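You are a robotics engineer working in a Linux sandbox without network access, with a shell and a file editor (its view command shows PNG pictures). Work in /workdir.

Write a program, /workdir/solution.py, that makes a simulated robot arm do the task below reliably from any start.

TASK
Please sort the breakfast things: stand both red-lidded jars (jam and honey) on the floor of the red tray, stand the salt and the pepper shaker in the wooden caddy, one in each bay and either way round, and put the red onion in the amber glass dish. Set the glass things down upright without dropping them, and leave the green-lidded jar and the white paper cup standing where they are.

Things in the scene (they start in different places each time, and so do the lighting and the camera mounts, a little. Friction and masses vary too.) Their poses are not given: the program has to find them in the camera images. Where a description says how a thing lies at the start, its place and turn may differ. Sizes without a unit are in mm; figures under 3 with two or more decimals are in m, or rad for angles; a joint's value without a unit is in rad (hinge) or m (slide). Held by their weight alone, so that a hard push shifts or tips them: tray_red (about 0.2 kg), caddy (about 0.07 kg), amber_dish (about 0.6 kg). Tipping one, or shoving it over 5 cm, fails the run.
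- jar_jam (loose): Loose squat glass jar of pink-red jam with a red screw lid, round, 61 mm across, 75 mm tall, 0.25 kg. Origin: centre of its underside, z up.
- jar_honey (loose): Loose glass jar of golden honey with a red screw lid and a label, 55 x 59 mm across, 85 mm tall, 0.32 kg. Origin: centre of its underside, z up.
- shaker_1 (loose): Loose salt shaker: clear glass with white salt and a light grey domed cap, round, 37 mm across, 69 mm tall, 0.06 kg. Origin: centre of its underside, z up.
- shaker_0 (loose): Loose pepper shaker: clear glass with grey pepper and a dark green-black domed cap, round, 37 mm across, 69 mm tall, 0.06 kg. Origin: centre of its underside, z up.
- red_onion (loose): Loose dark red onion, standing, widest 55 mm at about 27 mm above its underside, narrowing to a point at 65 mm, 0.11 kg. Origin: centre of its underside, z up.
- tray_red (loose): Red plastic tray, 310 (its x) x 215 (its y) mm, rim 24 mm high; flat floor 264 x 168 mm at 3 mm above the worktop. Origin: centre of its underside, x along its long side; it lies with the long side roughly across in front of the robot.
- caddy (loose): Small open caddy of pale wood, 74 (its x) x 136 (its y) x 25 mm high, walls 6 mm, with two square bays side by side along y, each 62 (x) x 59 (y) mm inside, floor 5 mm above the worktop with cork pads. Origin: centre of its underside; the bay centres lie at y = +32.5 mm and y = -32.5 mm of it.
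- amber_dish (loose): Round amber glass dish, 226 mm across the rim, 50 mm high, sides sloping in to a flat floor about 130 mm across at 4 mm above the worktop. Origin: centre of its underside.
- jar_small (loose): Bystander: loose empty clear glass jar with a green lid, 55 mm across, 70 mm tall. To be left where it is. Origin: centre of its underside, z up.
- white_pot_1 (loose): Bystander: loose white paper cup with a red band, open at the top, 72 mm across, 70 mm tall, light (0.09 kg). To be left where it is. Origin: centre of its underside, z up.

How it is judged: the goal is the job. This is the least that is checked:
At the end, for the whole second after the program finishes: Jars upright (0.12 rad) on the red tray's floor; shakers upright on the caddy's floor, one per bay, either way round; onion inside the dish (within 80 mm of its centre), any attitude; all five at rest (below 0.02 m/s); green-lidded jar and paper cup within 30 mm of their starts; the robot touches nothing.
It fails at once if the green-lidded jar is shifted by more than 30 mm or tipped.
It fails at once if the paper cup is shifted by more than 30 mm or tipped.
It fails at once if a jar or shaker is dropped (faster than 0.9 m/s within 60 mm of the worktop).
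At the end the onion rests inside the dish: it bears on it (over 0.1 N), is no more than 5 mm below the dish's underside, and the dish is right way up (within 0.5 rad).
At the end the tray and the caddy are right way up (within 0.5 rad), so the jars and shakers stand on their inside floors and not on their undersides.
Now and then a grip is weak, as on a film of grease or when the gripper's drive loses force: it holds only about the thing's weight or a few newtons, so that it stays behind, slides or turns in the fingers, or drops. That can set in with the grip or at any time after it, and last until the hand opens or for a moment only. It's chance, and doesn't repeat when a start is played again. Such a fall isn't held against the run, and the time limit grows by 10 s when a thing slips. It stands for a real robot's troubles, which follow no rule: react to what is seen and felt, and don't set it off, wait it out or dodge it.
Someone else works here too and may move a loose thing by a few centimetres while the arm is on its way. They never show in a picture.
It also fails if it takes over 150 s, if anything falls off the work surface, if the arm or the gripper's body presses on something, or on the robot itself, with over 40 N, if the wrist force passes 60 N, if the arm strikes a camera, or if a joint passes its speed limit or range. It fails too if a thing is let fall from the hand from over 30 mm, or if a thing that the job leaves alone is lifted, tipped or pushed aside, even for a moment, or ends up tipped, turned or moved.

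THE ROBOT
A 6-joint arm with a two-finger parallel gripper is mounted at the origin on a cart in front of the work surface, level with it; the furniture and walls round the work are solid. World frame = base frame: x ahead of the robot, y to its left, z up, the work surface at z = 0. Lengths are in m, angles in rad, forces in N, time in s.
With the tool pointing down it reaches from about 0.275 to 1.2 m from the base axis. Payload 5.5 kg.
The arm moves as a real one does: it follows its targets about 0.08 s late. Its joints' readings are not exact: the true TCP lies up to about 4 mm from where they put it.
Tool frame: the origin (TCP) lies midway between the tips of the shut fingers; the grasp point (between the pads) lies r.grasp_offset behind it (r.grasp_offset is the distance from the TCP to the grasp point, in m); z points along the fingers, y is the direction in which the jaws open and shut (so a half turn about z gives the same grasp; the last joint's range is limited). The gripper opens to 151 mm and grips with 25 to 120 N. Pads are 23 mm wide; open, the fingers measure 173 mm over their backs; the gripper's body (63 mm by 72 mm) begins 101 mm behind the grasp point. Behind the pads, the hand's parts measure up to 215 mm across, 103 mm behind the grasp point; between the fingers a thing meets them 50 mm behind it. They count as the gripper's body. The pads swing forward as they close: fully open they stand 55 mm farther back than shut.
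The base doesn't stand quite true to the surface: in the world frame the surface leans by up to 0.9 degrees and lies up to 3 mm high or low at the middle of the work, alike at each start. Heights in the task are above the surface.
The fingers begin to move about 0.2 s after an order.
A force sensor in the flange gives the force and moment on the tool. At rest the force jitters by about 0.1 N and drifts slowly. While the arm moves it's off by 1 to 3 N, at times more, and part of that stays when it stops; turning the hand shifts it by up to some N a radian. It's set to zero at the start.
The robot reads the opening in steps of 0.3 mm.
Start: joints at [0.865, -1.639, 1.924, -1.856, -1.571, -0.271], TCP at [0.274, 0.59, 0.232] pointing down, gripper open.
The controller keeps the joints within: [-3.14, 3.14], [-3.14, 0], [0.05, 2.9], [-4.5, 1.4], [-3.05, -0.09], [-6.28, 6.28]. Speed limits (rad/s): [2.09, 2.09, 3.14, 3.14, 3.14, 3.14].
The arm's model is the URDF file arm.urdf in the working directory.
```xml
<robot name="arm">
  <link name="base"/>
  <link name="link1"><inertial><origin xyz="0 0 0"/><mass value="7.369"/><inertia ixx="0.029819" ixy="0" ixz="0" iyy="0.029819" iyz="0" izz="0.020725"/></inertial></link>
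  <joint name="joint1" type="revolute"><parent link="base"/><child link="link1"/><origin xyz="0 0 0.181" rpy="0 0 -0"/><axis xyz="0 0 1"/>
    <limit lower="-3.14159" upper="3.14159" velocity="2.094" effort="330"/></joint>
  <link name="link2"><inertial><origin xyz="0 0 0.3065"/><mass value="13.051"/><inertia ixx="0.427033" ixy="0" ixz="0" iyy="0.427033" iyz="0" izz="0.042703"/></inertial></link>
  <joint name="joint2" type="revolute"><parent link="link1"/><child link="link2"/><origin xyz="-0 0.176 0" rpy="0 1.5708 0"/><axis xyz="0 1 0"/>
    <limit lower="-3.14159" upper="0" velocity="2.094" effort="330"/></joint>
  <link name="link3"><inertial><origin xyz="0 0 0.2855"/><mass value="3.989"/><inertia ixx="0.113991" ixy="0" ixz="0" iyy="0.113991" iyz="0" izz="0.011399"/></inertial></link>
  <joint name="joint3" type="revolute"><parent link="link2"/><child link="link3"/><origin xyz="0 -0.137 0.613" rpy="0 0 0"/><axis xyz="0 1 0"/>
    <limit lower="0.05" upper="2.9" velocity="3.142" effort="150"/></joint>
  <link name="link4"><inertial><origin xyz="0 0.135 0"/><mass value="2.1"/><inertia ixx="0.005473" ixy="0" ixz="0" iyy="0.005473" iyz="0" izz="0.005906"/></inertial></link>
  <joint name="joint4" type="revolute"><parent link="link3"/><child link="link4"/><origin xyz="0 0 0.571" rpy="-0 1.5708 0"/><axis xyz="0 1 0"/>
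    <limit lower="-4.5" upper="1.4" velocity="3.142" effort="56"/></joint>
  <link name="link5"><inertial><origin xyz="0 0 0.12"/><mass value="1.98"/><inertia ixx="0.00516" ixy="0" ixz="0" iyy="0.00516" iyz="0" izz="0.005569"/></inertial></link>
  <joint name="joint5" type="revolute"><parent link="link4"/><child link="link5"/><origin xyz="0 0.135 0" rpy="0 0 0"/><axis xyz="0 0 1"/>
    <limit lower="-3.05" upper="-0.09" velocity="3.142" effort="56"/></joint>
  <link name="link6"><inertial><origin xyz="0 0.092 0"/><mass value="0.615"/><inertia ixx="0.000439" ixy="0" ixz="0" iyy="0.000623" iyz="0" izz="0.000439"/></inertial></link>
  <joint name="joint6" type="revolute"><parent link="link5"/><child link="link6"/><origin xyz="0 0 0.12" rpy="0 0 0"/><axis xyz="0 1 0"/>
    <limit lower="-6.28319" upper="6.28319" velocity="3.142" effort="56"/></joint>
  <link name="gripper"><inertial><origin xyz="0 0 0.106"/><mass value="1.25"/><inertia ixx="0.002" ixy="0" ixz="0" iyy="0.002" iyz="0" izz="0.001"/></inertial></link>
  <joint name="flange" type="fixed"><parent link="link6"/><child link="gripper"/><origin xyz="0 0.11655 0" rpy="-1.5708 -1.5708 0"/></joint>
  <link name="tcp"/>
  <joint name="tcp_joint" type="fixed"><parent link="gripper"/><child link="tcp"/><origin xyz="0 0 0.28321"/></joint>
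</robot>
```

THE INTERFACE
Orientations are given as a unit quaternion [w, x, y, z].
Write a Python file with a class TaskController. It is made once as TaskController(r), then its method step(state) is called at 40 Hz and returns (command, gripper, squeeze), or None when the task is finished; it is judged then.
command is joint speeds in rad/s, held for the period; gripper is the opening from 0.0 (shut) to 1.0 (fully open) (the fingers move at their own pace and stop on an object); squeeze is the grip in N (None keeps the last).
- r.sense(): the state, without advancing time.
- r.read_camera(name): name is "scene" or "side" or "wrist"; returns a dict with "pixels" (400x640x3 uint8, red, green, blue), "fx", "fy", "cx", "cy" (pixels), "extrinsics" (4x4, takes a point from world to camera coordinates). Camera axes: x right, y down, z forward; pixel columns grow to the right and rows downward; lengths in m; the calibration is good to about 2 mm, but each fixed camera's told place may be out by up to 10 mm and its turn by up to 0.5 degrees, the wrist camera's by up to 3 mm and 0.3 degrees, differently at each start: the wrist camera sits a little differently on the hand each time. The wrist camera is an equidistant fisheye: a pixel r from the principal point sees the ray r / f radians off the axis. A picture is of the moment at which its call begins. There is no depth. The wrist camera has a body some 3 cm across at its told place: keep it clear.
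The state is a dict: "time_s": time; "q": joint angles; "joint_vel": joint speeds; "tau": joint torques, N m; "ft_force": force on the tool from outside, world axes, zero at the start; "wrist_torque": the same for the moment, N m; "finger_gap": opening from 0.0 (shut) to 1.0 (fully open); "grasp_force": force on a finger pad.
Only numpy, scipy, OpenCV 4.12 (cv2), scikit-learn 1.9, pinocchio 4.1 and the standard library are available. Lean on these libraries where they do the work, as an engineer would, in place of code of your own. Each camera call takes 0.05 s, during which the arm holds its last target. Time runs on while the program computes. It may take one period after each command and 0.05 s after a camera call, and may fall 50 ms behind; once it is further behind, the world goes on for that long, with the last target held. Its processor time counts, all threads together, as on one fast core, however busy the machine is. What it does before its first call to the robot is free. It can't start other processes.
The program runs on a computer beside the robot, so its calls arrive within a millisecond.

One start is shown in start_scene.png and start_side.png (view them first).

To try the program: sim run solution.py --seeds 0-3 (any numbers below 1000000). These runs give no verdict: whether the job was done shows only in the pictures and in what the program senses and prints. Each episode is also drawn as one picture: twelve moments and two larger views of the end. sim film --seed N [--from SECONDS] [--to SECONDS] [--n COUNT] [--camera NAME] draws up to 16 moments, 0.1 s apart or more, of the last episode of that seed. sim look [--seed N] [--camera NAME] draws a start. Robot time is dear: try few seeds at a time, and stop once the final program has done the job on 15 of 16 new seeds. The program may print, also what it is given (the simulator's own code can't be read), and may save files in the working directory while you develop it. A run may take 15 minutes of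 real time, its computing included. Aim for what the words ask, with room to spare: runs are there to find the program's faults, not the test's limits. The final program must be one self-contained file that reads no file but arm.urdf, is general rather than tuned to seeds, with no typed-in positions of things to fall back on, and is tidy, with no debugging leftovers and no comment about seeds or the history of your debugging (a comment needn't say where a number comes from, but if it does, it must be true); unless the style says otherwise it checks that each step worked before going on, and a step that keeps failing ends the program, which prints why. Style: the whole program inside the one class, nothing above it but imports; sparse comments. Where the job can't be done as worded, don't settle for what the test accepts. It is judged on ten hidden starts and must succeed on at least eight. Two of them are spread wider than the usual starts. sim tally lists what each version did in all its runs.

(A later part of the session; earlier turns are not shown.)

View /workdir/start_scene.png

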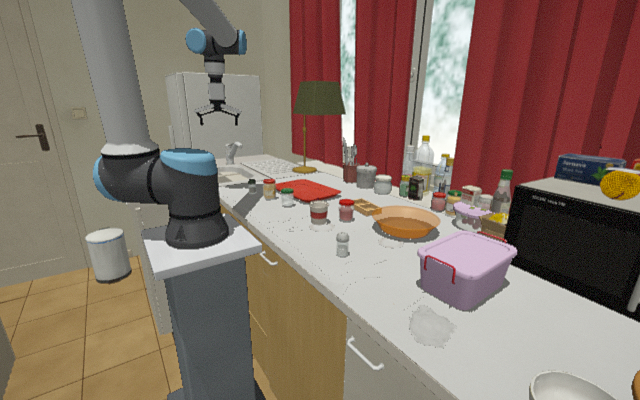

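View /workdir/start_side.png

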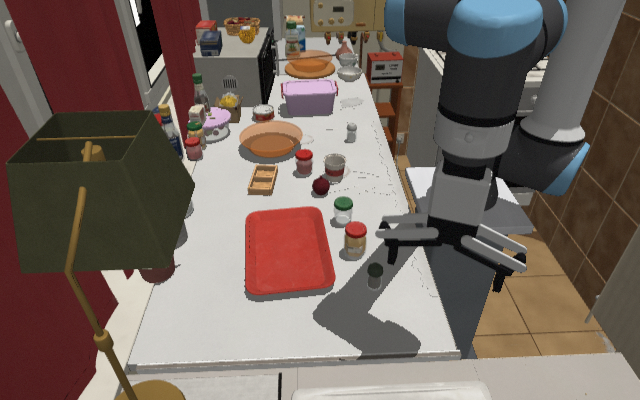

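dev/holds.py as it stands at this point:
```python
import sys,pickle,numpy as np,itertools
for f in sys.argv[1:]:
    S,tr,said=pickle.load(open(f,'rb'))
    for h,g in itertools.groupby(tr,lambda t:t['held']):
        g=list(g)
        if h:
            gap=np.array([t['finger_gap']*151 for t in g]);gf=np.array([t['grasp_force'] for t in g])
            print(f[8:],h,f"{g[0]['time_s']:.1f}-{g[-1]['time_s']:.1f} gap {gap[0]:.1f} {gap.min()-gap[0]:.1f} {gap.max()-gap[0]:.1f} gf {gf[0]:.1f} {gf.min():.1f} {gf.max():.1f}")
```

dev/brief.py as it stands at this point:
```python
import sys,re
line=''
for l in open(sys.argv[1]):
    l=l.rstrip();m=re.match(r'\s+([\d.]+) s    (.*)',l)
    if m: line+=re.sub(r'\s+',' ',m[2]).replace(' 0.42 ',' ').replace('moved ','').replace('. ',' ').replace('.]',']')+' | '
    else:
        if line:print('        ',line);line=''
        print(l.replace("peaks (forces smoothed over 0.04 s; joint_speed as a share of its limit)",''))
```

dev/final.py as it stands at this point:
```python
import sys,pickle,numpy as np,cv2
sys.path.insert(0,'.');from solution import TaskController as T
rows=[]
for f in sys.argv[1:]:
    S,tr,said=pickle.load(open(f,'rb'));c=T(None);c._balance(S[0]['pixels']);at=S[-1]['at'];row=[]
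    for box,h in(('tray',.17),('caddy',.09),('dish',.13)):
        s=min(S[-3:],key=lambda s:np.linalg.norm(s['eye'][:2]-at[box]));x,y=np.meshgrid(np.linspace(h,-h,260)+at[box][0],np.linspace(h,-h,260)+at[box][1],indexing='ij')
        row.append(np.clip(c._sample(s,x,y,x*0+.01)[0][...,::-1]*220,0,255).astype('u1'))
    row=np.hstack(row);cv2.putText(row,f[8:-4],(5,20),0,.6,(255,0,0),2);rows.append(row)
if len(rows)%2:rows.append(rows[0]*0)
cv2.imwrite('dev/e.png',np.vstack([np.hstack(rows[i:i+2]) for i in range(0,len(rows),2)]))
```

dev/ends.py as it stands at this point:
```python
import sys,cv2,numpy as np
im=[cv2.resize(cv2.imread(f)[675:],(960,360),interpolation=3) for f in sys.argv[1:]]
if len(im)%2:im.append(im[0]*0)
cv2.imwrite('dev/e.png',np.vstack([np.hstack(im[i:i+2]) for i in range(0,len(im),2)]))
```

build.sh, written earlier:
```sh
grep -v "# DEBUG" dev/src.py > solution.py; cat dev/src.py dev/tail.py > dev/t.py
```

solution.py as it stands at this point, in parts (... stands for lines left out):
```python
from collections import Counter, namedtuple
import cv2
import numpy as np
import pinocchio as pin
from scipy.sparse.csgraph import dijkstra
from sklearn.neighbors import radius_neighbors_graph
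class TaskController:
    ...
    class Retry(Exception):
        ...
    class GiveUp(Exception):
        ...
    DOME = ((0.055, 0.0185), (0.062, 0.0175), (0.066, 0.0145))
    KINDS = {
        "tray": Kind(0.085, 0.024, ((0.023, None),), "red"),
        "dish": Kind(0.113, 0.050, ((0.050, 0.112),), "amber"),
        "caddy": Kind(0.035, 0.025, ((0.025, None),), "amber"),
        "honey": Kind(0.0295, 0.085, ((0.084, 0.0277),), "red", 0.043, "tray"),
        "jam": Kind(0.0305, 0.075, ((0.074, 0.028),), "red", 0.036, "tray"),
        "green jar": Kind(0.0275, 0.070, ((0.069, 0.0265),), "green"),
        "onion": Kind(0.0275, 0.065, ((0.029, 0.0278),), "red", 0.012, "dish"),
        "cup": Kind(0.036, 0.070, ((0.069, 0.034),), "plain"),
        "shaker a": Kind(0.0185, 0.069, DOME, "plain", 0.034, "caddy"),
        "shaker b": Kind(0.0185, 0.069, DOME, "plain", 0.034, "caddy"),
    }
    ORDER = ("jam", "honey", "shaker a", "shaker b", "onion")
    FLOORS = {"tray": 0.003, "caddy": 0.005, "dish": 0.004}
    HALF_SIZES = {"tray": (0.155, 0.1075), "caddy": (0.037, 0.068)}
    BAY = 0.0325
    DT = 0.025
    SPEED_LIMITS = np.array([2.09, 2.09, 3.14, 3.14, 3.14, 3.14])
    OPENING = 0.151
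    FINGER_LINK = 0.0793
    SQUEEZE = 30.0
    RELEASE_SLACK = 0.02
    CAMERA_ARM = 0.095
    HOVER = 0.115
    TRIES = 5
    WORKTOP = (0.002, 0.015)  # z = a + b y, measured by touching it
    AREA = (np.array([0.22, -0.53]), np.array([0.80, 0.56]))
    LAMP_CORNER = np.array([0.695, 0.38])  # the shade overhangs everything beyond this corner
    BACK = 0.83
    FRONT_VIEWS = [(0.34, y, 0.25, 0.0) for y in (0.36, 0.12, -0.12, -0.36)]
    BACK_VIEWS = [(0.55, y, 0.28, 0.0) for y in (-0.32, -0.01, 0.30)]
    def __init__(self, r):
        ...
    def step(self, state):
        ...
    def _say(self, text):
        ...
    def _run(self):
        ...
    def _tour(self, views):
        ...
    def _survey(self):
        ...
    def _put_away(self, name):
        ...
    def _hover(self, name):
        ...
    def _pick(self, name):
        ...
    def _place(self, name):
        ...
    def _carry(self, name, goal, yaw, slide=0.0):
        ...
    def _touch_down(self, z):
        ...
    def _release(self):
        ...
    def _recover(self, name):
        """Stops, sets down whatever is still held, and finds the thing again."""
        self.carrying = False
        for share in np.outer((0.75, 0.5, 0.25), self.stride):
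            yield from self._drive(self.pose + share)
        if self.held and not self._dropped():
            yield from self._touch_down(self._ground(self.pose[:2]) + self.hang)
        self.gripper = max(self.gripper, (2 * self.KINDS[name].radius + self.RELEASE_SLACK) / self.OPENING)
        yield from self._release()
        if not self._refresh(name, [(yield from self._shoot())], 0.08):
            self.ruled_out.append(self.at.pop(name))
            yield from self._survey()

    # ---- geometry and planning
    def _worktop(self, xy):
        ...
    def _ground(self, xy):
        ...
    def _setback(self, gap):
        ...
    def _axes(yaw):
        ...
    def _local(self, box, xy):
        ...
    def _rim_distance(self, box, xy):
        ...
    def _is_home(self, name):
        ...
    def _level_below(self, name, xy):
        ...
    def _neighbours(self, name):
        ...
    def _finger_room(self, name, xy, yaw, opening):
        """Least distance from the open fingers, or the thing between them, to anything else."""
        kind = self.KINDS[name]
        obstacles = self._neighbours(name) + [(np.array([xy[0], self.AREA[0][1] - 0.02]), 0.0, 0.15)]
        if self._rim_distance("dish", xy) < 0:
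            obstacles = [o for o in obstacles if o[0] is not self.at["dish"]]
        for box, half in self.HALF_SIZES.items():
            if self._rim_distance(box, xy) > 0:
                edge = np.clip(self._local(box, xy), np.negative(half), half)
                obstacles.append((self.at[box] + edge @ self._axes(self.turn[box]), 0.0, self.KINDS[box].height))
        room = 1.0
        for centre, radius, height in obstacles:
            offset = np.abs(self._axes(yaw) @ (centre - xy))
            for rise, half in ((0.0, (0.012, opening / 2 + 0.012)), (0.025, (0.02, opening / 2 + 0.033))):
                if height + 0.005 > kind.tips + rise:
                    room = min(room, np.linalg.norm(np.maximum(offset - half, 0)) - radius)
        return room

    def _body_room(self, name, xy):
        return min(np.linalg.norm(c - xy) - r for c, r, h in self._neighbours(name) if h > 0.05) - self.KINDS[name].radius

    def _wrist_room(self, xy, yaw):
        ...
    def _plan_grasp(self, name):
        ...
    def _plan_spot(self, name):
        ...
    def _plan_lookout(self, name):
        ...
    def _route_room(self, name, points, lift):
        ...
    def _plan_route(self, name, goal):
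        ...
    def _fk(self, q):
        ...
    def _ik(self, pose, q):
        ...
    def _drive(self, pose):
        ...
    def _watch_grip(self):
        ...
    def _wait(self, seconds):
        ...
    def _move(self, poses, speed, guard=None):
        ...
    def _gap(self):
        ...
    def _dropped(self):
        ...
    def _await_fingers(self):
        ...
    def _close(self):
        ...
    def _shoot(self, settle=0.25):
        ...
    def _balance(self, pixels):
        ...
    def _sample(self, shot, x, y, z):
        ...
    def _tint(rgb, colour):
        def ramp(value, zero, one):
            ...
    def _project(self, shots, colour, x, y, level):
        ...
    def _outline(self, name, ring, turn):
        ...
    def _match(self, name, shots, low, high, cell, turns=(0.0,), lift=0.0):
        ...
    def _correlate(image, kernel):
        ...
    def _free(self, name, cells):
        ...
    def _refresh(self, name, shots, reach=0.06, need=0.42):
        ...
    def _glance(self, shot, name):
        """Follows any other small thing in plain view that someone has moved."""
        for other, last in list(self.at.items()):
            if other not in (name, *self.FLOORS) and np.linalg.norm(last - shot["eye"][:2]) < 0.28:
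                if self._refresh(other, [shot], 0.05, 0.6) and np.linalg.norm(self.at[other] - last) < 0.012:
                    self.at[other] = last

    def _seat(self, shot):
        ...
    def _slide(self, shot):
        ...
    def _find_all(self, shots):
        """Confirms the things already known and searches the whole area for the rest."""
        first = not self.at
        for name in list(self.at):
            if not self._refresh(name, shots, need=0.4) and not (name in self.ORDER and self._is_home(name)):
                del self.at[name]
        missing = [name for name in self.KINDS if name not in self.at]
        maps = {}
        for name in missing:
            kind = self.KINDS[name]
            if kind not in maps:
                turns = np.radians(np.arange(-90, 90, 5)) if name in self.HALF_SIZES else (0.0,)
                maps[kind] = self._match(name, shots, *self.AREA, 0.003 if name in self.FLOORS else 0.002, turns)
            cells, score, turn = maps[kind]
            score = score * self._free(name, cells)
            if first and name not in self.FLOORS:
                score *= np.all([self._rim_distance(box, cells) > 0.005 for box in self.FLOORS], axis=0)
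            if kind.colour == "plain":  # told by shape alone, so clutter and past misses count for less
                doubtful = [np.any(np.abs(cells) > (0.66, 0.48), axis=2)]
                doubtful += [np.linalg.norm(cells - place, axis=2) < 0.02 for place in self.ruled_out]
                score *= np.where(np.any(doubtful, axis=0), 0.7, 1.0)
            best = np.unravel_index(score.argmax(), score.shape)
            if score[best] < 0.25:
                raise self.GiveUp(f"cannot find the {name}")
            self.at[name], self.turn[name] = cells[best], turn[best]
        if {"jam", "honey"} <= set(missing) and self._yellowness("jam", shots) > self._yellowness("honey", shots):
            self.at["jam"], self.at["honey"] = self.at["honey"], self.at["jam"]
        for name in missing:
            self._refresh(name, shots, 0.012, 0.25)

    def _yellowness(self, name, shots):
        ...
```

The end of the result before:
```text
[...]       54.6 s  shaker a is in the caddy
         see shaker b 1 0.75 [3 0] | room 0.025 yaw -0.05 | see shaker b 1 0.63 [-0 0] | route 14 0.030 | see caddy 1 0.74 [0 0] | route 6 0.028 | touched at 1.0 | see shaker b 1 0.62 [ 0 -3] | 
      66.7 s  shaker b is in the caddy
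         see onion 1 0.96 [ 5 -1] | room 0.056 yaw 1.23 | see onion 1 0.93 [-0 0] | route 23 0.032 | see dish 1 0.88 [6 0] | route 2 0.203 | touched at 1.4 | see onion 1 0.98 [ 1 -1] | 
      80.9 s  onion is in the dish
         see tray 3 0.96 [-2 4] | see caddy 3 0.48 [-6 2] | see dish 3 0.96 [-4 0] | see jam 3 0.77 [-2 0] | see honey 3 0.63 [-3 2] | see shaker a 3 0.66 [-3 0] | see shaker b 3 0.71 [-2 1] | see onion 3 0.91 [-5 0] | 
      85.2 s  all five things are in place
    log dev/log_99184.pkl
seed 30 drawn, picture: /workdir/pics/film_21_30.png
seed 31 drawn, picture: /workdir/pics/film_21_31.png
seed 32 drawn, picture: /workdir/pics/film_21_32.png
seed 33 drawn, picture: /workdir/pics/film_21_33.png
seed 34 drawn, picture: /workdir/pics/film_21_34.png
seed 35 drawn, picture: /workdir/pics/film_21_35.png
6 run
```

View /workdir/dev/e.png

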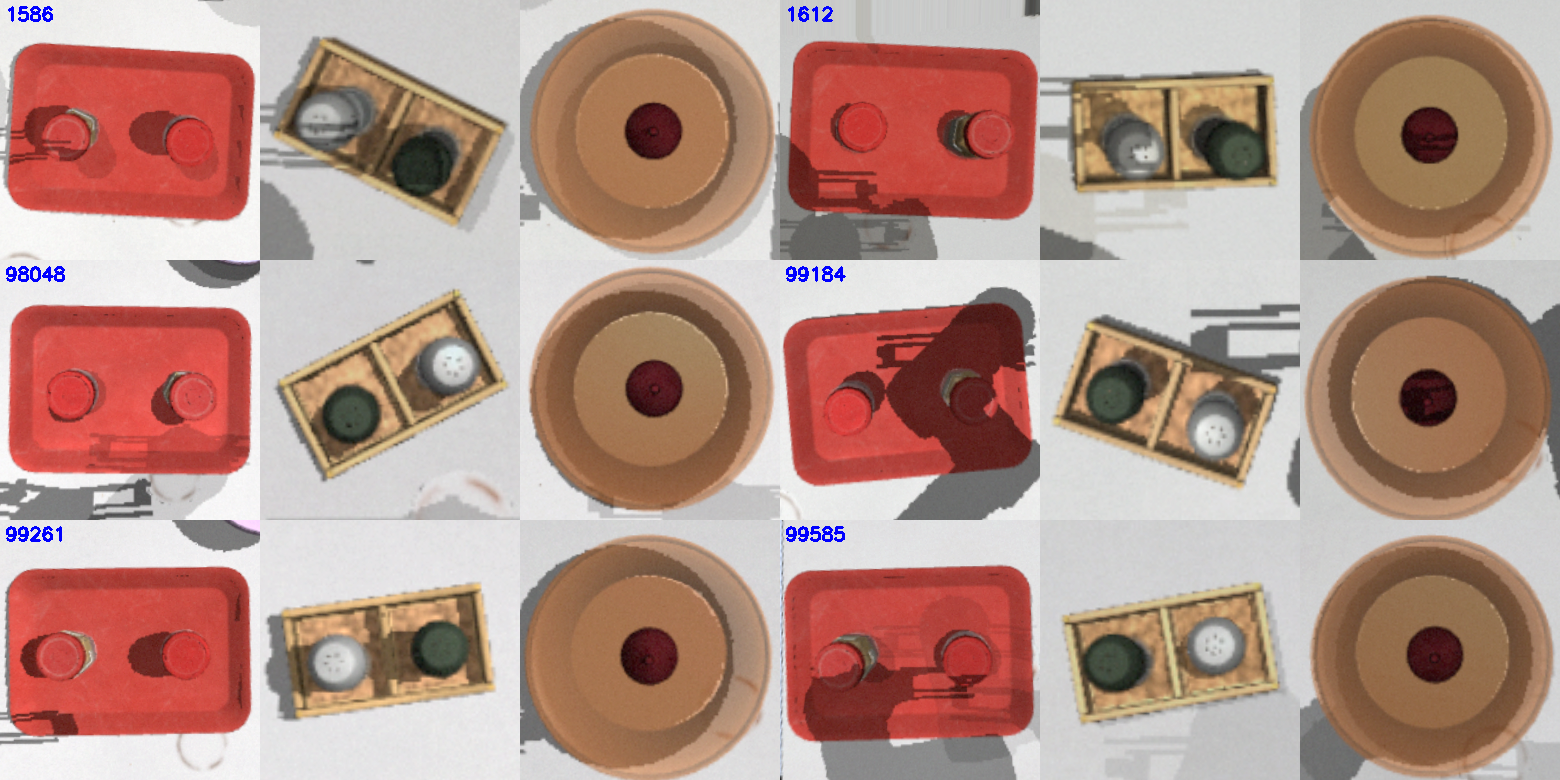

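```bash
cd /workdir; python3 dev/holds.py dev/log_* | awk '{ if ($(NF-1)<28 || $NF>33.5) print }'; grep -c "grip" dev/out.txt
python3 - <<'E'
s=open('dev/src.py').read()
s=s.replace('''            if not self._refresh(name, shots, need=0.4) and not (name in self.ORDER and self._is_home(name)):
''','''            if not self._refresh(name, shots) and name in self.ORDER and not self._is_home(name):
''').replace('TRIES = 5','TRIES = 6')
open('dev/src.py','w').write(s)
E
sh dev/build.sh
cat > dev/inject.py <<'E'
    done=set()
    def once(s,k):
        if k in s.done: return False
        s.done.add(k); s._say('INJECT '+k); return True
    def _watch_grip(s):
        moving=np.linalg.norm(s.stride[:2])>.005
        if moving and s.held=='honey' and s._level_below('honey',s.pose[:2]) and s.once('pretend weak'): s.slipped=True
        if moving and s.held=='shaker a' and s._level_below(s.held,s.pose[:2]) and s.once('let go'): s.gripper=(s.held_gap+.003)/.151; s.t0=s.state['time_s']
        if s.held=='shaker a' and hasattr(s,'t0') and s.state['time_s']>s.t0+.3: s.gripper=0.
        super()._watch_grip()
    def _hover(s,name):
        if name=='onion' and s.once('wrong place'): s.at[name]=np.array([.33,-s.at[name][1]*.5+.1])
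        yield from super()._hover(name)
    def _touch_down(s,z):
        if s.held=='shaker b' and s._rim_distance('caddy',s.pose[:2])<0 and s.once('on the wall'):
            yield from s._move([s.pose+np.r_[.022*s._axes(s.turn['caddy'])[0],0,0]],.1)
        yield from super()._touch_down(z)
E
cat dev/t.py dev/inject.py > dev/t2.py; mv dev/log_* dev/old; sim run dev/t2.py --seeds 36-37 > dev/out.txt; python3 dev/brief.py dev/out.txt; python3 dev/final.py dev/log_*
```

View /workdir/dev/e.png

```text
1612.pkl onion 69.7-70.5 gap 52.1 0.0 1.5 gf 31.8 4.1 31.8
1612.pkl onion 75.8-76.7 gap 51.8 -0.9 0.9 gf 29.9 6.7 37.3
98048.pkl honey 28.9-29.9 gap 54.5 -4.0 0.0 gf 30.8 30.0 34.4
98048.pkl honey 34.6-35.5 gap 53.0 -1.5 0.6 gf 31.2 7.8 31.2
99261.pkl jam 16.4-17.2 gap 57.3 0.0 1.2 gf 31.2 8.2 31.2
99585.pkl onion 68.8-69.7 gap 51.5 0.0 1.5 gf 30.5 4.8 30.5
7
seed 36: ran (115.32 s, 5.65 s of it while the program computed)
  : {'wrist_N': 11.79, 'joint_speed': 0.59}
  printed:
         find tray 0.99 / 0.48 at [ 0.622 -0.095] -1.57 | find dish 0.93 / 0.18 at [0.595 0.304] 0.00 | find caddy 0.67 / 0.24 at [ 0.529 -0.404] -0.09 | find honey 0.86 / 0.83 at [0.516 0.136] 0.00 | find jam 0.93 / 0.22 at [ 0.38 -0.186] 0.00 | find green jar 0.88 / 0.06 at [0.402 0.008] 0.00 | find onion 0.92 / 0.06 at [0.44 0.216] 0.00 | find cup 0.77 / 0.36 at [ 0.342 -0.074] 0.00 | find shaker a 0.86 / 0.62 at [ 0.388 -0.34 ] 0.00 | find shaker b 0.62 / 0.37 at [0.328 0.298] 0.00 | yellow 0.004 | yellow 0.042 | see jam 1 0.92 [ 0 -2] | room 0.029 yaw -0.45 | see jam 1 0.92 [0 0] | route 15 0.053 | see tray 1 0.96 [0 0] | route 2 0.221 | touched at 1.1 | see jam 1 0.80 [-2 -3] | 
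      23.7 s  jam is in the tray
         see honey 1 0.91 [-2 -0] | room 0.027 yaw -1.23 | see honey 1 0.88 [-0 -0] | route 13 0.043 | 
      29.7 s  INJECT pretend weak
      29.7 s  honey: the grip gave
         see honey 1 0.91 [-3 -2] | see honey 1 0.92 [-0 0] | room 0.052 yaw -1.21 | see honey 1 0.91 [-0 0] | route 9 0.069 | see tray 1 0.82 [-2 0] | route 2 0.080 | touched at 1.1 | see honey 1 0.70 [-3 -0] | 
      45.0 s  honey is in the tray
         see shaker a 1 0.77 [-2 1] | room 0.185 yaw -1.33 | see shaker a 1 0.75 [-0 -1] | route 2 0.213 | see caddy 1 0.80 [-4 -2] | route 8 0.162 | 
      52.0 s  INJECT let go
      52.7 s  shaker a: it slipped out of the fingers
         see shaker a 1 0.47 [-76 10] | see shaker a 1 0.39 [ 17 -12] | 
      55.1 s  shaker a: not seen where it was
         see shaker a 1 0.40 [-23 5] | see tray 7 0.99 [2 0] | see dish 7 0.93 [ 0 -0] | see caddy 7 0.72 [ 8 -0] | see honey 7 0.59 [-1 2] | see jam 7 0.77 [-0 0] | see green jar 7 0.88 [0 0] | see onion 7 0.89 [-0 -1] | see cup 7 0.75 [0 0] | see shaker b 7 0.73 [0 0] | find shaker a 0.37 / 0.31 at [ 0.594 -0.426] 0.00 | see shaker a 1 0.25 [12 -7] | 
      66.8 s  shaker a: not seen where it was
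         see shaker a 1 0.25 [12 -7] | see tray 7 0.99 [0 0] | see dish 7 0.93 [ 0 -0] | see caddy 7 0.72 [ 0 -0] | see honey 7 0.58 [ 0 -0] | see jam 7 0.77 [-0 1] | see green jar 7 0.87 [0 0] | see onion 7 0.88 [-0 -0] | see cup 7 0.75 [0 0] | see shaker b 7 0.73 [0 0] | find shaker a 0.31 / 0.30 at [0.792 0.154] 0.00 | see shaker a 1 0.29 [0 4] | 
      79.1 s  shaker a: not seen where it was
         see shaker a 1 0.30 [-0 5] | see tray 7 0.99 [0 0] | see dish 7 0.93 [ 0 -0] | see caddy 7 0.72 [ 0 -0] | see honey 7 0.57 [ 0 -0] | see jam 7 0.77 [-0 -1] | see green jar 7 0.87 [1 1] | see onion 7 0.89 [-0 -0] | see cup 7 0.74 [0 0] | see shaker b 7 0.73 [0 0] | find shaker a 0.32 / 0.30 at [0.792 0.154] 0.00 | see shaker a 1 0.27 [-1 5] | 
      91.3 s  shaker a: not seen where it was
         see shaker a 1 0.28 [-1 5] | see tray 7 0.99 [0 0] | see dish 7 0.93 [ 0 -0] | see caddy 7 0.72 [ 0 -0] | see honey 7 0.57 [ 0 -0] | see jam 7 0.77 [-0 1] | see green jar 7 0.87 [-1 -1] | see onion 7 0.88 [-0 -0] | see cup 7 0.74 [0 0] | see shaker b 7 0.73 [0 0] | find shaker a 0.31 / 0.30 at [0.792 0.154] 0.00 | see shaker a 1 0.29 [0 5] | 
     103.4 s  shaker a: not seen where it was
         see shaker a 1 0.30 [-0 7] | see tray 7 0.98 [0 0] | see dish 7 0.93 [ 0 -0] | see caddy 7 0.72 [ 0 -0] | see honey 7 0.58 [ 0 -0] | see jam 7 0.76 [-0 -1] | see green jar 7 0.87 [0 0] | see onion 7 0.88 [-0 -0] | see cup 7 0.74 [0 0] | see shaker b 7 0.72 [0 0] | find shaker a 0.31 / 0.30 at [0.792 0.154] 0.00 | 
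     113.2 s  giving up: shaker a is not in place after 6 tries
    log dev/log_99231.pkl
seed 37: ran (121.37 s, 3.02 s of it while the program computed)
  : {'wrist_N': 16.16, 'joint_speed': 0.59}
  printed:
         find tray 0.97 / 0.58 at [0.601 0.319] -1.57 | find dish 0.96 / 0.17 at [ 0.631 -0.008] 0.00 | find caddy 0.69 / 0.21 at [ 0.547 -0.404] 0.17 | find honey 0.89 / 0.81 at [ 0.452 -0.164] 0.00 | find jam 0.92 / 0.29 at [0.382 0.194] 0.00 | find green jar 0.93 / 0.14 at [ 0.294 -0.346] 0.00 | find onion 0.94 / 0.09 at [ 0.332 -0.276] 0.00 | find cup 0.83 / 0.38 at [0.4 0.052] 0.00 | find shaker a 0.81 / 0.67 at [0.328 0.27 ] 0.00 | find shaker b 0.67 / 0.26 at [ 0.446 -0.018] 0.00 | yellow 0.007 | yellow 0.038 | see jam 1 0.95 [1 2] | room 0.025 yaw -0.14 | see jam 1 0.91 [1 0] | route 14 0.042 | see tray 1 0.92 [0 2] | route 2 0.117 | touched at 1.2 | see jam 1 0.88 [-1 -1] | 
      22.9 s  jam is in the tray
         see honey 1 0.90 [2 0] | room 0.050 yaw -0.26 | see honey 1 0.92 [ 2 -0] | route 45 0.038 | 
      29.1 s  INJECT pretend weak
      29.1 s  honey: the grip gave
         see honey 1 0.93 [-0 -1] | see honey 1 0.93 [-0 0] | room 0.034 yaw -0.33 | see honey 1 0.93 [1 0] | route 44 0.038 | see tray 1 0.93 [0 0] | route 2 0.082 | touched at 1.2 | see honey 1 0.75 [-1 -1] | 
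      47.0 s  honey is in the tray
         see shaker a 1 0.75 [0 2] | see honey 1 0.6 0.70 [-8 -7] | room 0.155 yaw -0.80 | see shaker a 1 0.78 [0 0] | route 40 0.049 | 
      52.8 s  INJECT let go
      53.1 s  shaker a: the grip gave
         see shaker a 1 0.75 [ 2 10] | see shaker a 1 0.71 [1 1] | see jam 1 0.6 0.75 [-11 -5] | room 0.127 yaw -0.89 | see shaker a 1 0.78 [-1 0] | route 37 0.049 | see caddy 1 0.73 [2 2] | route 4 0.152 | touched at 1.1 | see shaker a 1 0.74 [-1 -2] | 
      68.2 s  shaker a is in the caddy
         see shaker b 1 0.75 [ 2 -1] | room 0.024 yaw -1.00 | see shaker b 1 0.76 [-0 2] | route 18 0.028 | see caddy 1 0.68 [ 0 -0] | route 17 0.027 | 
      77.7 s  INJECT on the wall
         touched at 21.2 | 
      79.7 s  shaker b met something above the caddy's floor
         route 12 0.031 | see caddy 1 0.63 [ 2 -0] | route 11 0.028 | touched at 1.4 | see shaker b 1 0.80 [-1 -0] | 
      87.1 s  shaker b is in the caddy
      87.1 s  INJECT wrong place
         see onion 1 0.00 [0 0] | 
      89.9 s  onion: not seen where it was
         see onion 1 -0.00 [0 0] | see tray 7 0.98 [ 0 -2] | see dish 7 0.97 [0 0] | see caddy 7 0.45 [-4 -2] | see honey 7 0.63 [-0 -3] | see jam 7 0.74 [10 3] | see green jar 7 0.89 [0 0] | see cup 7 0.73 [-0 0] | see shaker a 7 0.63 [-2 1] | see shaker b 7 0.70 [-0 3] | find onion 0.95 / 0.36 at [ 0.332 -0.276] 0.00 | see onion 1 0.97 [ 1 -0] | room 0.026 yaw 0.70 | see onion 1 0.95 [ 1 -1] | route 27 0.025 | see dish 1 0.91 [2 2] | route 2 0.175 | touched at 1.1 | see onion 1 0.98 [ 1 -1] | 
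     115.4 s  onion is in the dish
         see tray 3 0.98 [0 0] | see caddy 3 0.45 [ 2 -0] | see dish 3 0.97 [-2 -2] | see jam 3 0.76 [-0 0] | see honey 3 0.62 [-0 -0] | see shaker a 3 0.66 [ 3 -0] | see shaker b 3 0.75 [-0 -0] | see onion 3 0.89 [-2 -1] | 
     119.7 s  all five things are in place
    log dev/log_1787.pkl
seed 36 drawn, picture: /workdir/pics/film_23_36.png
seed 37 drawn, picture: /workdir/pics/film_23_37.png
2 run
```

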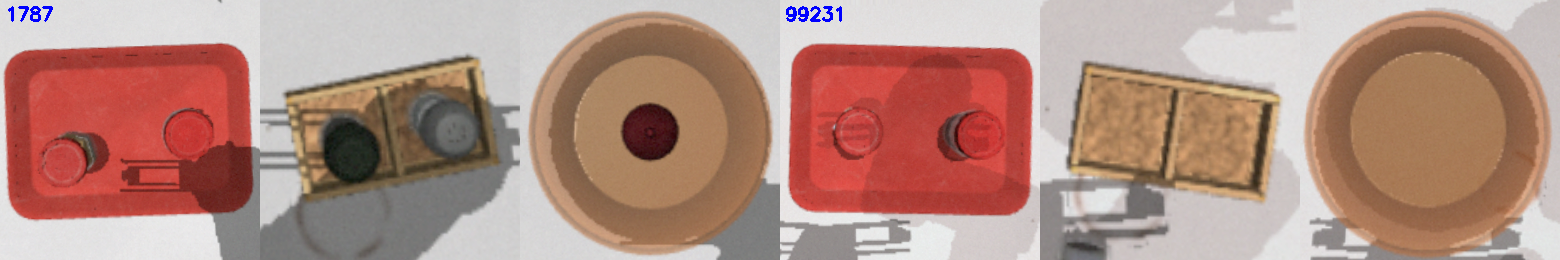

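```bash
cd /workdir; sim film --seed 36 --from 51.9 --to 54 --n 12 --camera wrist
```

```text
picture: /workdir/pics/part_0_36.png
```

View /workdir/pics/part_0_36.png

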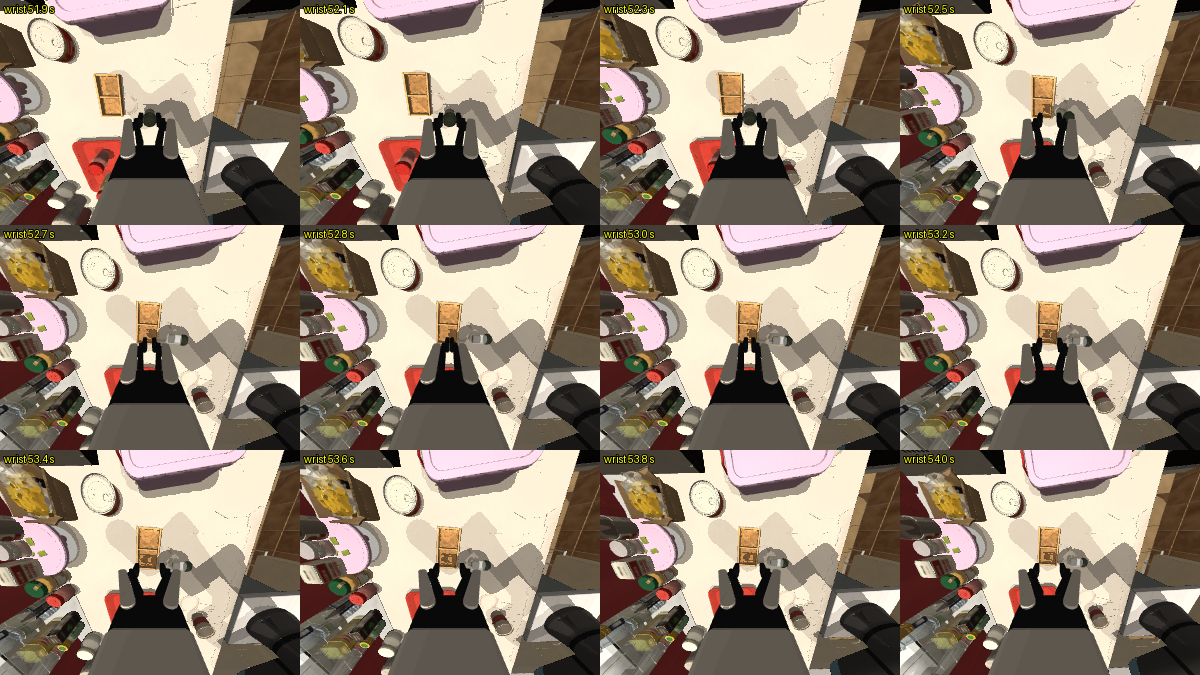

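```bash
cd /workdir; python3 - <<'E'
s=open('dev/src.py').read()
s=s.replace('''            self.ruled_out.append(self.at.pop(name))
''','''            self.ruled_out.append(self.at.pop(name))
            if len(self.ruled_out) > self.SEARCHES:
                raise self.GiveUp(f"cannot find {name} standing anywhere; it may have fallen over")
''').replace('    TRIES = 6\n','    TRIES = 6\n    SEARCHES = 3\n')
s=s.replace('''            if first and name not in self.FLOORS:
''','''            if name not in self.FLOORS:
                score *= cells[..., 0] < self.BACK - 0.1
            if first and name not in self.FLOORS:
''')
s=s.replace('''            if other not in (name, *self.FLOORS) and np.linalg.norm(last - shot["eye"][:2]) < 0.28:
''','''            if other in (name, *self.FLOORS) or (other in self.ORDER and self._is_home(other)):
                continue
            if np.linalg.norm(last - shot["eye"][:2]) < 0.28:
''')
s=s.replace('''        return min(np.linalg.norm(c - xy) - r for c, r, h in self._neighbours(name) if h > 0.05) - self.KINDS[name].radius
''','''        tall = [(c, r) for c, r, height in self._neighbours(name) if height > self.KINDS["dish"].height]
        return min(np.linalg.norm(c - xy) - r for c, r in tall) - self.KINDS[name].radius
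''').replace('"""Least distance from the open fingers, or the thing between them, to anything else."""','"""Least distance from the open fingers to anything but the thing between them."""')
open('dev/src.py','w').write(s)
E
sh dev/build.sh; awk 'length>120' solution.py; grep -n "DEBUG" solution.py; sim run solution.py --seeds 100-107 > dev/f1.txt; python3 dev/brief.py dev/f1.txt | grep -v -e " is in the" -e printed -e drawn; python3 dev/ends.py $(grep -o '/workdir/pics/.*png' dev/f1.txt)
```

View /workdir/dev/e.png

```text
seed 100: ran (84.11 s, 2.28 s of it while the program computed)
  : {'wrist_N': 10.55, 'joint_speed': 0.59}
      82.5 s  all five things are in place
seed 101: ran (106.67 s, 2.23 s of it while the program computed)
  : {'wrist_N': 11.79, 'joint_speed': 0.59}
      42.6 s  shaker a: poor grip: 37 mm, 2 N
      49.4 s  shaker a: the grip gave
      70.3 s  shaker b: the grip gave
     105.1 s  all five things are in place
seed 102: ran (81.83 s, 2.02 s of it while the program computed)
  : {'wrist_N': 13.79, 'joint_speed': 0.59}; upsets: ['jar_jam was moved 26 mm at 11.7 s']
      80.2 s  all five things are in place
seed 103: ran (83.25 s, 2.25 s of it while the program computed)
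  : {'wrist_N': 10.3, 'joint_speed': 0.6}; upsets: ['jar_jam was moved 18 mm at 11.6 s']
      81.7 s  all five things are in place
seed 104: ran (97.57 s, 2.38 s of it while the program computed)
  : {'wrist_N': 12.16, 'joint_speed': 0.59}
      15.3 s  jam: the grip gave
      49.3 s  shaker a: the grip gave
      96.0 s  all five things are in place
seed 105: ran (92.39 s, 2.34 s of it while the program computed)
  : {'wrist_N': 17.66, 'joint_speed': 0.59}; upsets: ['jar_jam was moved 29 mm at 12.3 s']
      55.1 s  shaker b: the grip gave
      90.8 s  all five things are in place
seed 106: ran (84.6 s, 2.38 s of it while the program computed)
  : {'wrist_N': 13.27, 'joint_speed': 0.59}
      83.0 s  all five things are in place
seed 107: ran (87.38 s, 2.4 s of it while the program computed)
  : {'wrist_N': 9.62, 'joint_speed': 0.59}
      85.8 s  all five things are in place
8 run
```

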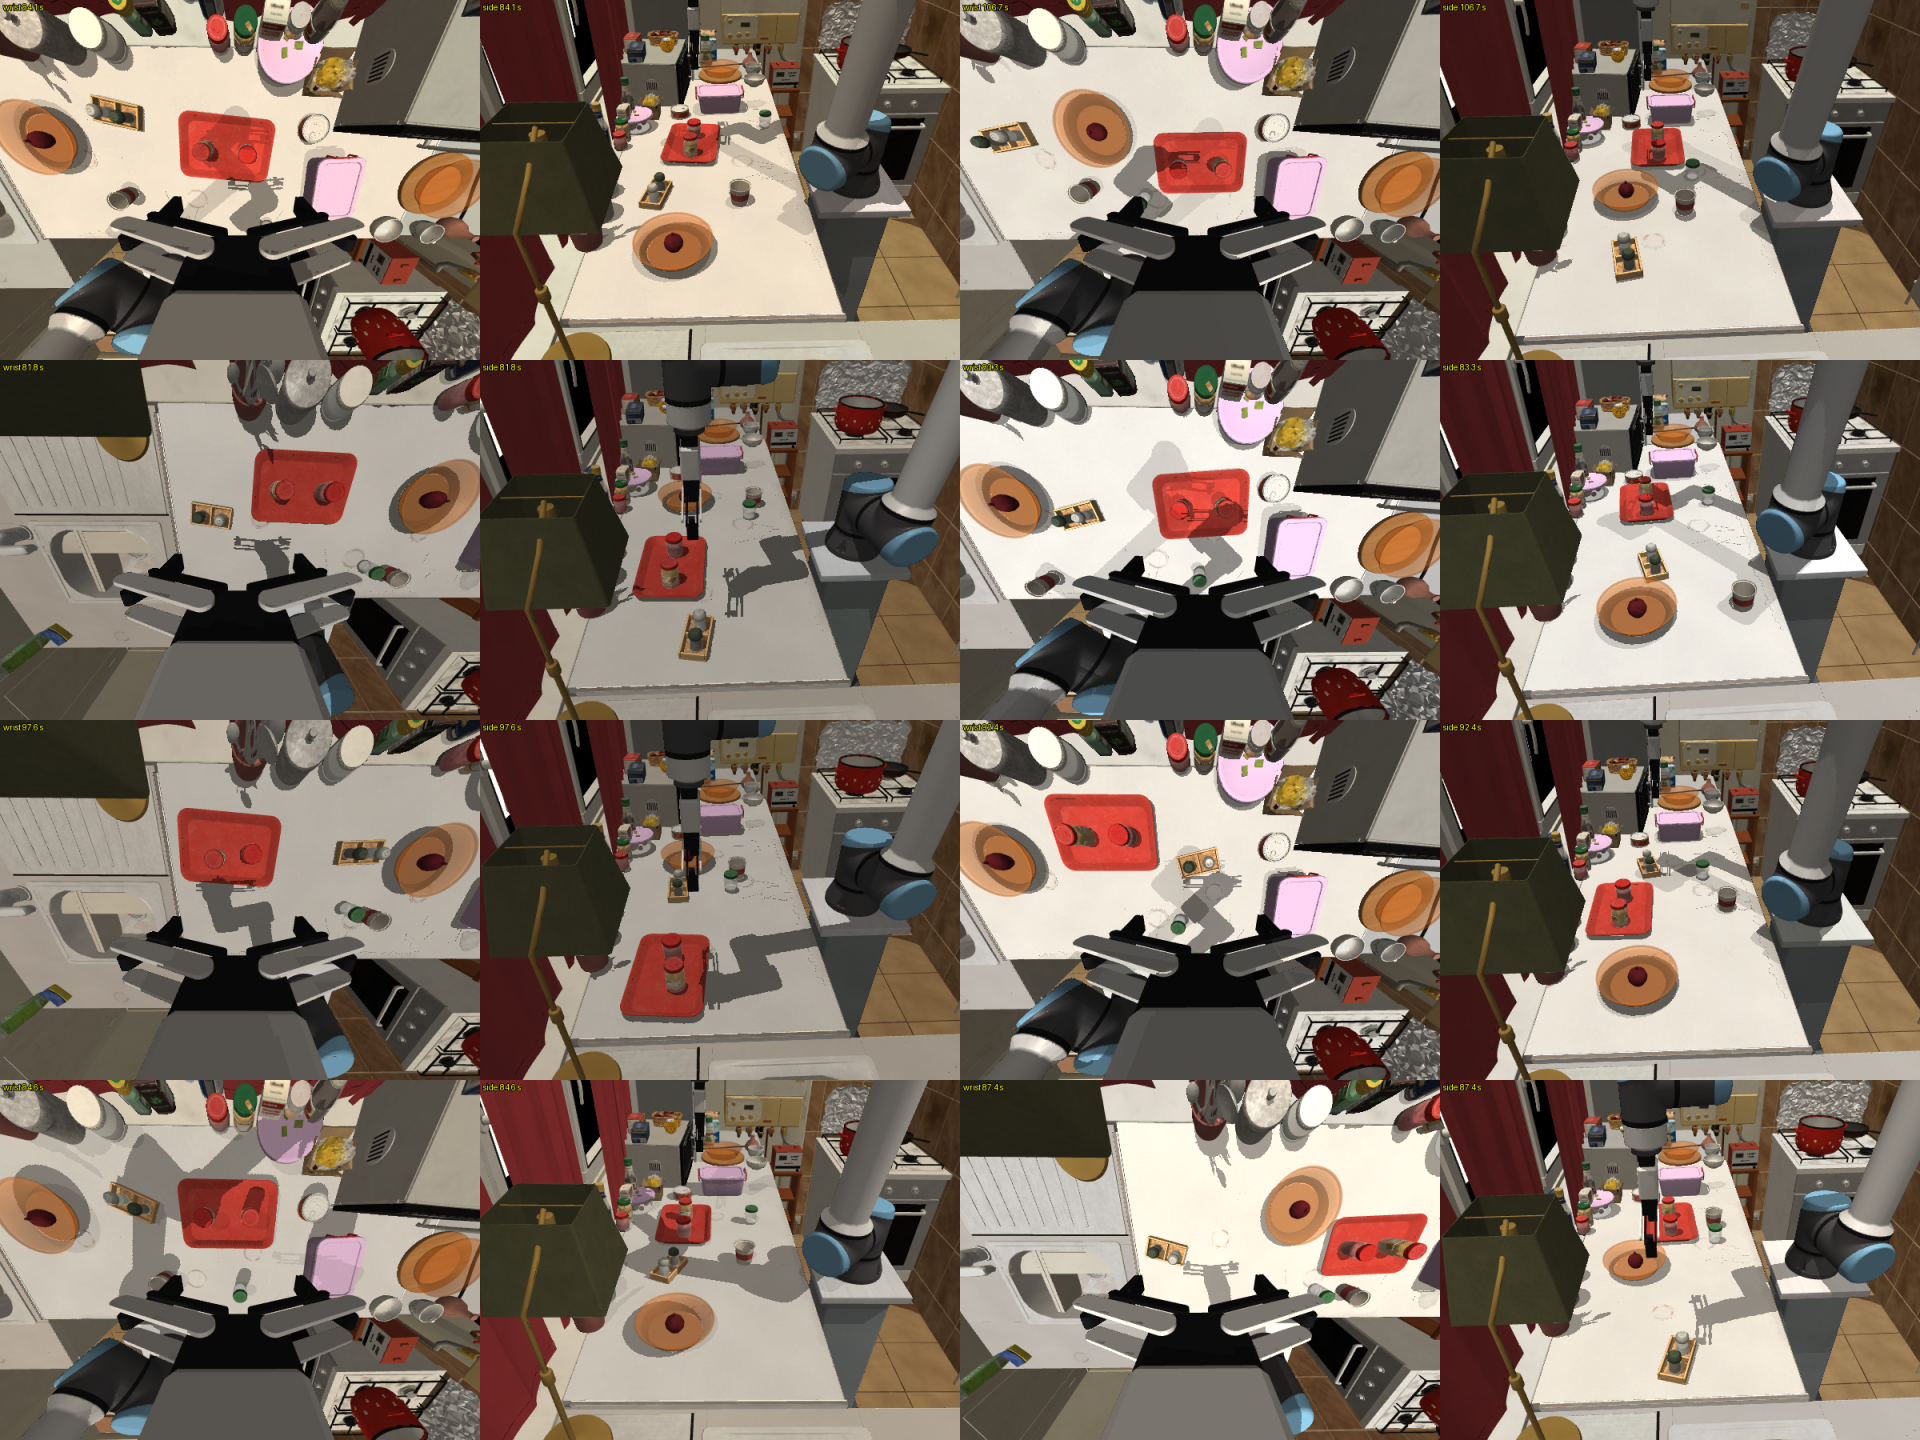

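```bash
cd /workdir; sim run solution.py --seeds 108-115 > dev/f2.txt; python3 dev/brief.py dev/f2.txt | grep -v -e " is in the" -e printed -e drawn; python3 dev/ends.py $(grep -o '/workdir/pics/.*png' dev/f2.txt)
```

View /workdir/dev/e.png

```text
seed 108: ran (90.08 s, 2.38 s of it while the program computed)
  : {'wrist_N': 11.98, 'joint_speed': 0.59}; upsets: ['jar_jam was moved 27 mm at 11.5 s']
      88.5 s  all five things are in place
seed 109: ran (84.12 s, 2.44 s of it while the program computed)
  : {'wrist_N': 15.54, 'joint_speed': 0.59}
      82.5 s  all five things are in place
seed 110: ran (81.11 s, 2.41 s of it while the program computed)
  : {'wrist_N': 11.41, 'joint_speed': 0.59}
      79.5 s  all five things are in place
seed 111: ran (85.53 s, 2.58 s of it while the program computed)
  : {'wrist_N': 10.01, 'joint_speed': 0.59}
      83.9 s  all five things are in place
seed 112: ran (87.41 s, 2.36 s of it while the program computed)
  : {'wrist_N': 9.56, 'joint_speed': 0.59}
      85.8 s  all five things are in place
seed 113: ran (88.3 s, 2.42 s of it while the program computed)
  : {'wrist_N': 9.92, 'joint_speed': 0.59}
      86.7 s  all five things are in place
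seed 114: ran (85.33 s, 2.41 s of it while the program computed)
  : {'wrist_N': 10.37, 'joint_speed': 0.59}
      83.8 s  all five things are in place
seed 115: ran (90.91 s, 2.23 s of it while the program computed)
  : {'wrist_N': 24.84, 'joint_speed': 0.59}
      29.1 s  honey: the grip gave
      89.3 s  all five things are in place
8 run
```

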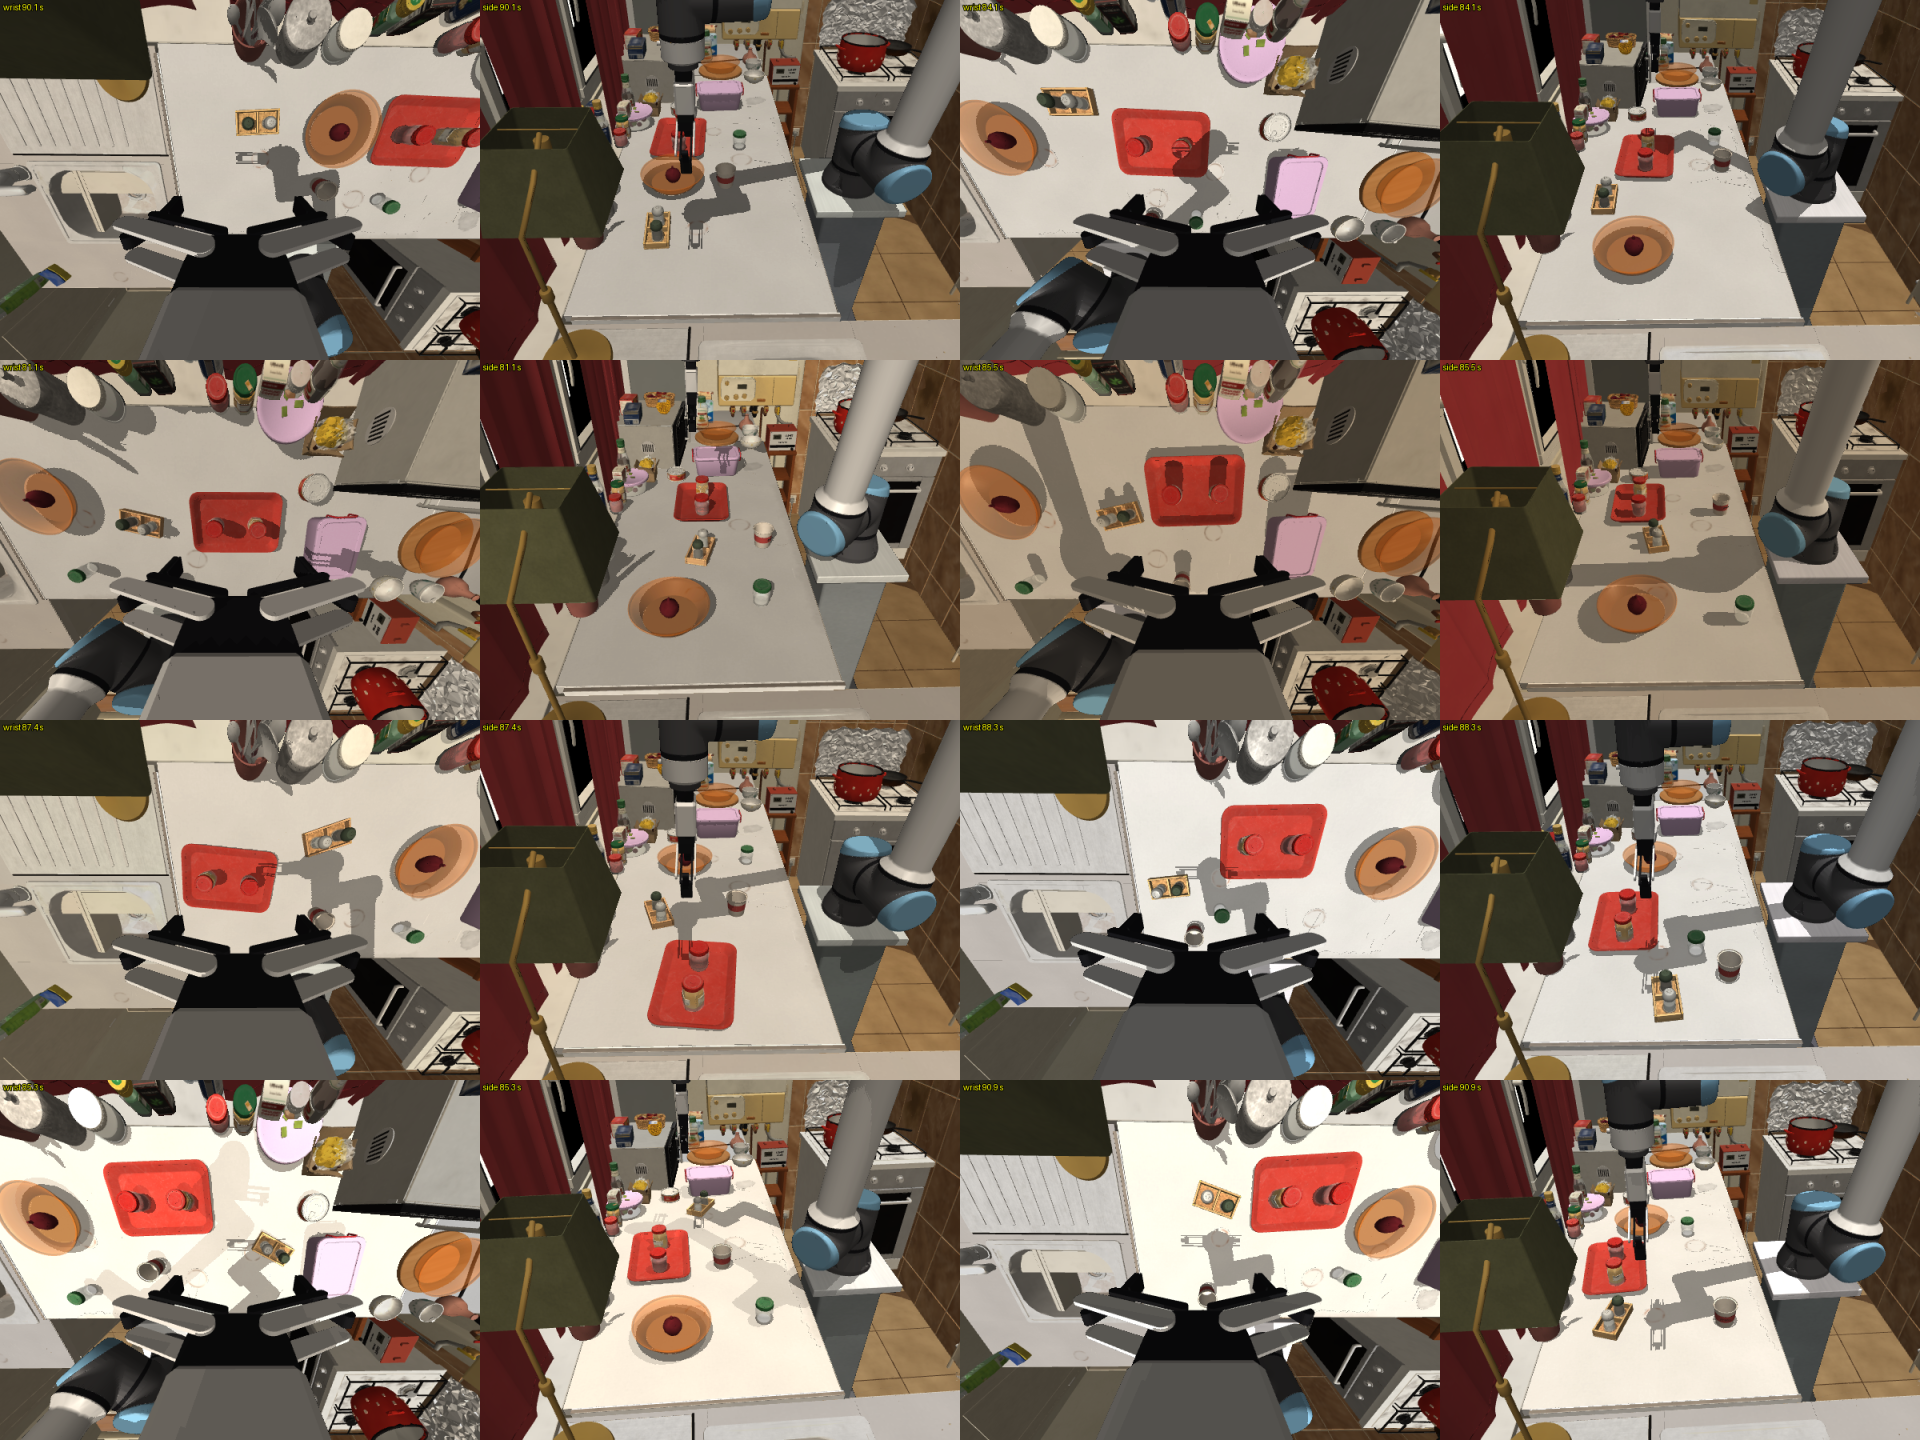

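```bash
cd /workdir; sim tally | cut -c1-220 | tail -30; wc -l solution.py; head -14 solution.py; grep -n "#\|open(\|print(" solution.py
```

```text
version 1, dev/explore.py: 3 runs, on seeds 8,11,14; peak wrist force 2 N, highest fall 0 mm, largest shift of a thing to be left alone 0 mm
version 2, dev/t.py: 2 runs, on seeds 20-21; peak wrist force 33 N, highest fall 0 mm, largest shift of a thing to be left alone 0 mm
version 3, dev/t.py: 2 runs, on seeds 20,22; peak wrist force 12 N, highest fall 1 mm, largest shift of a thing to be left alone 0 mm
version 4, dev/t.py: 4 runs, on seeds 20,22-24; peak wrist force 12 N, highest fall 0 mm, largest shift of a thing to be left alone 0 mm
version 5, dev/t.py: 4 runs, on seeds 25-28; peak wrist force 18 N, highest fall 0 mm, largest shift of a thing to be left alone 0 mm
version 6, dev/t.py: 6 runs, on seeds 30-35; peak wrist force 18 N, highest fall 0 mm, largest shift of a thing to be left alone 0 mm
version 7, dev/t2.py: 2 runs, on seeds 36-37; peak wrist force 16 N, highest fall 25 mm, largest shift of a thing to be left alone 0 mm
version 8, solution.py as it stands: 16 runs, on seeds 100-115; peak wrist force 25 N, highest fall 0 mm, largest shift of a thing to be left alone 0 mm
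662 solution.py
from collections import Counter, namedtuple

import cv2
import numpy as np
import pinocchio as pin
from scipy.sparse.csgraph import dijkstra
from sklearn.neighbors import radius_neighbors_graph


class TaskController:
    """Sorts the breakfast things by wrist camera, finger readings and wrist force.

    A pose is (x, y, z, yaw) of the TCP with the tool pointing down; yaw points towards the camera.
    The job is a generator that yields one joint speed command per period.
23:    # outlines: (height, radius) of the edges seen from above; tips: height of the fingertips in the grasp
54:    WORKTOP = (0.002, 0.015)  # z = a + b y, measured by touching it
56:    LAMP_CORNER = np.array([0.695, 0.38])  # the shade overhangs everything beyond this corner
89:        print(f"{self.state['time_s']:6.1f} s  {text}")
91:    # ---- the job
235:    # ---- geometry and planning
379:    # ---- motion
465:    # ---- vision
538:        # (axis of the normal, distance from the centre, half length) of each pair of straight edges
639:            if kind.colour == "plain":  # told by shape alone, so clutter and past misses count for less
```

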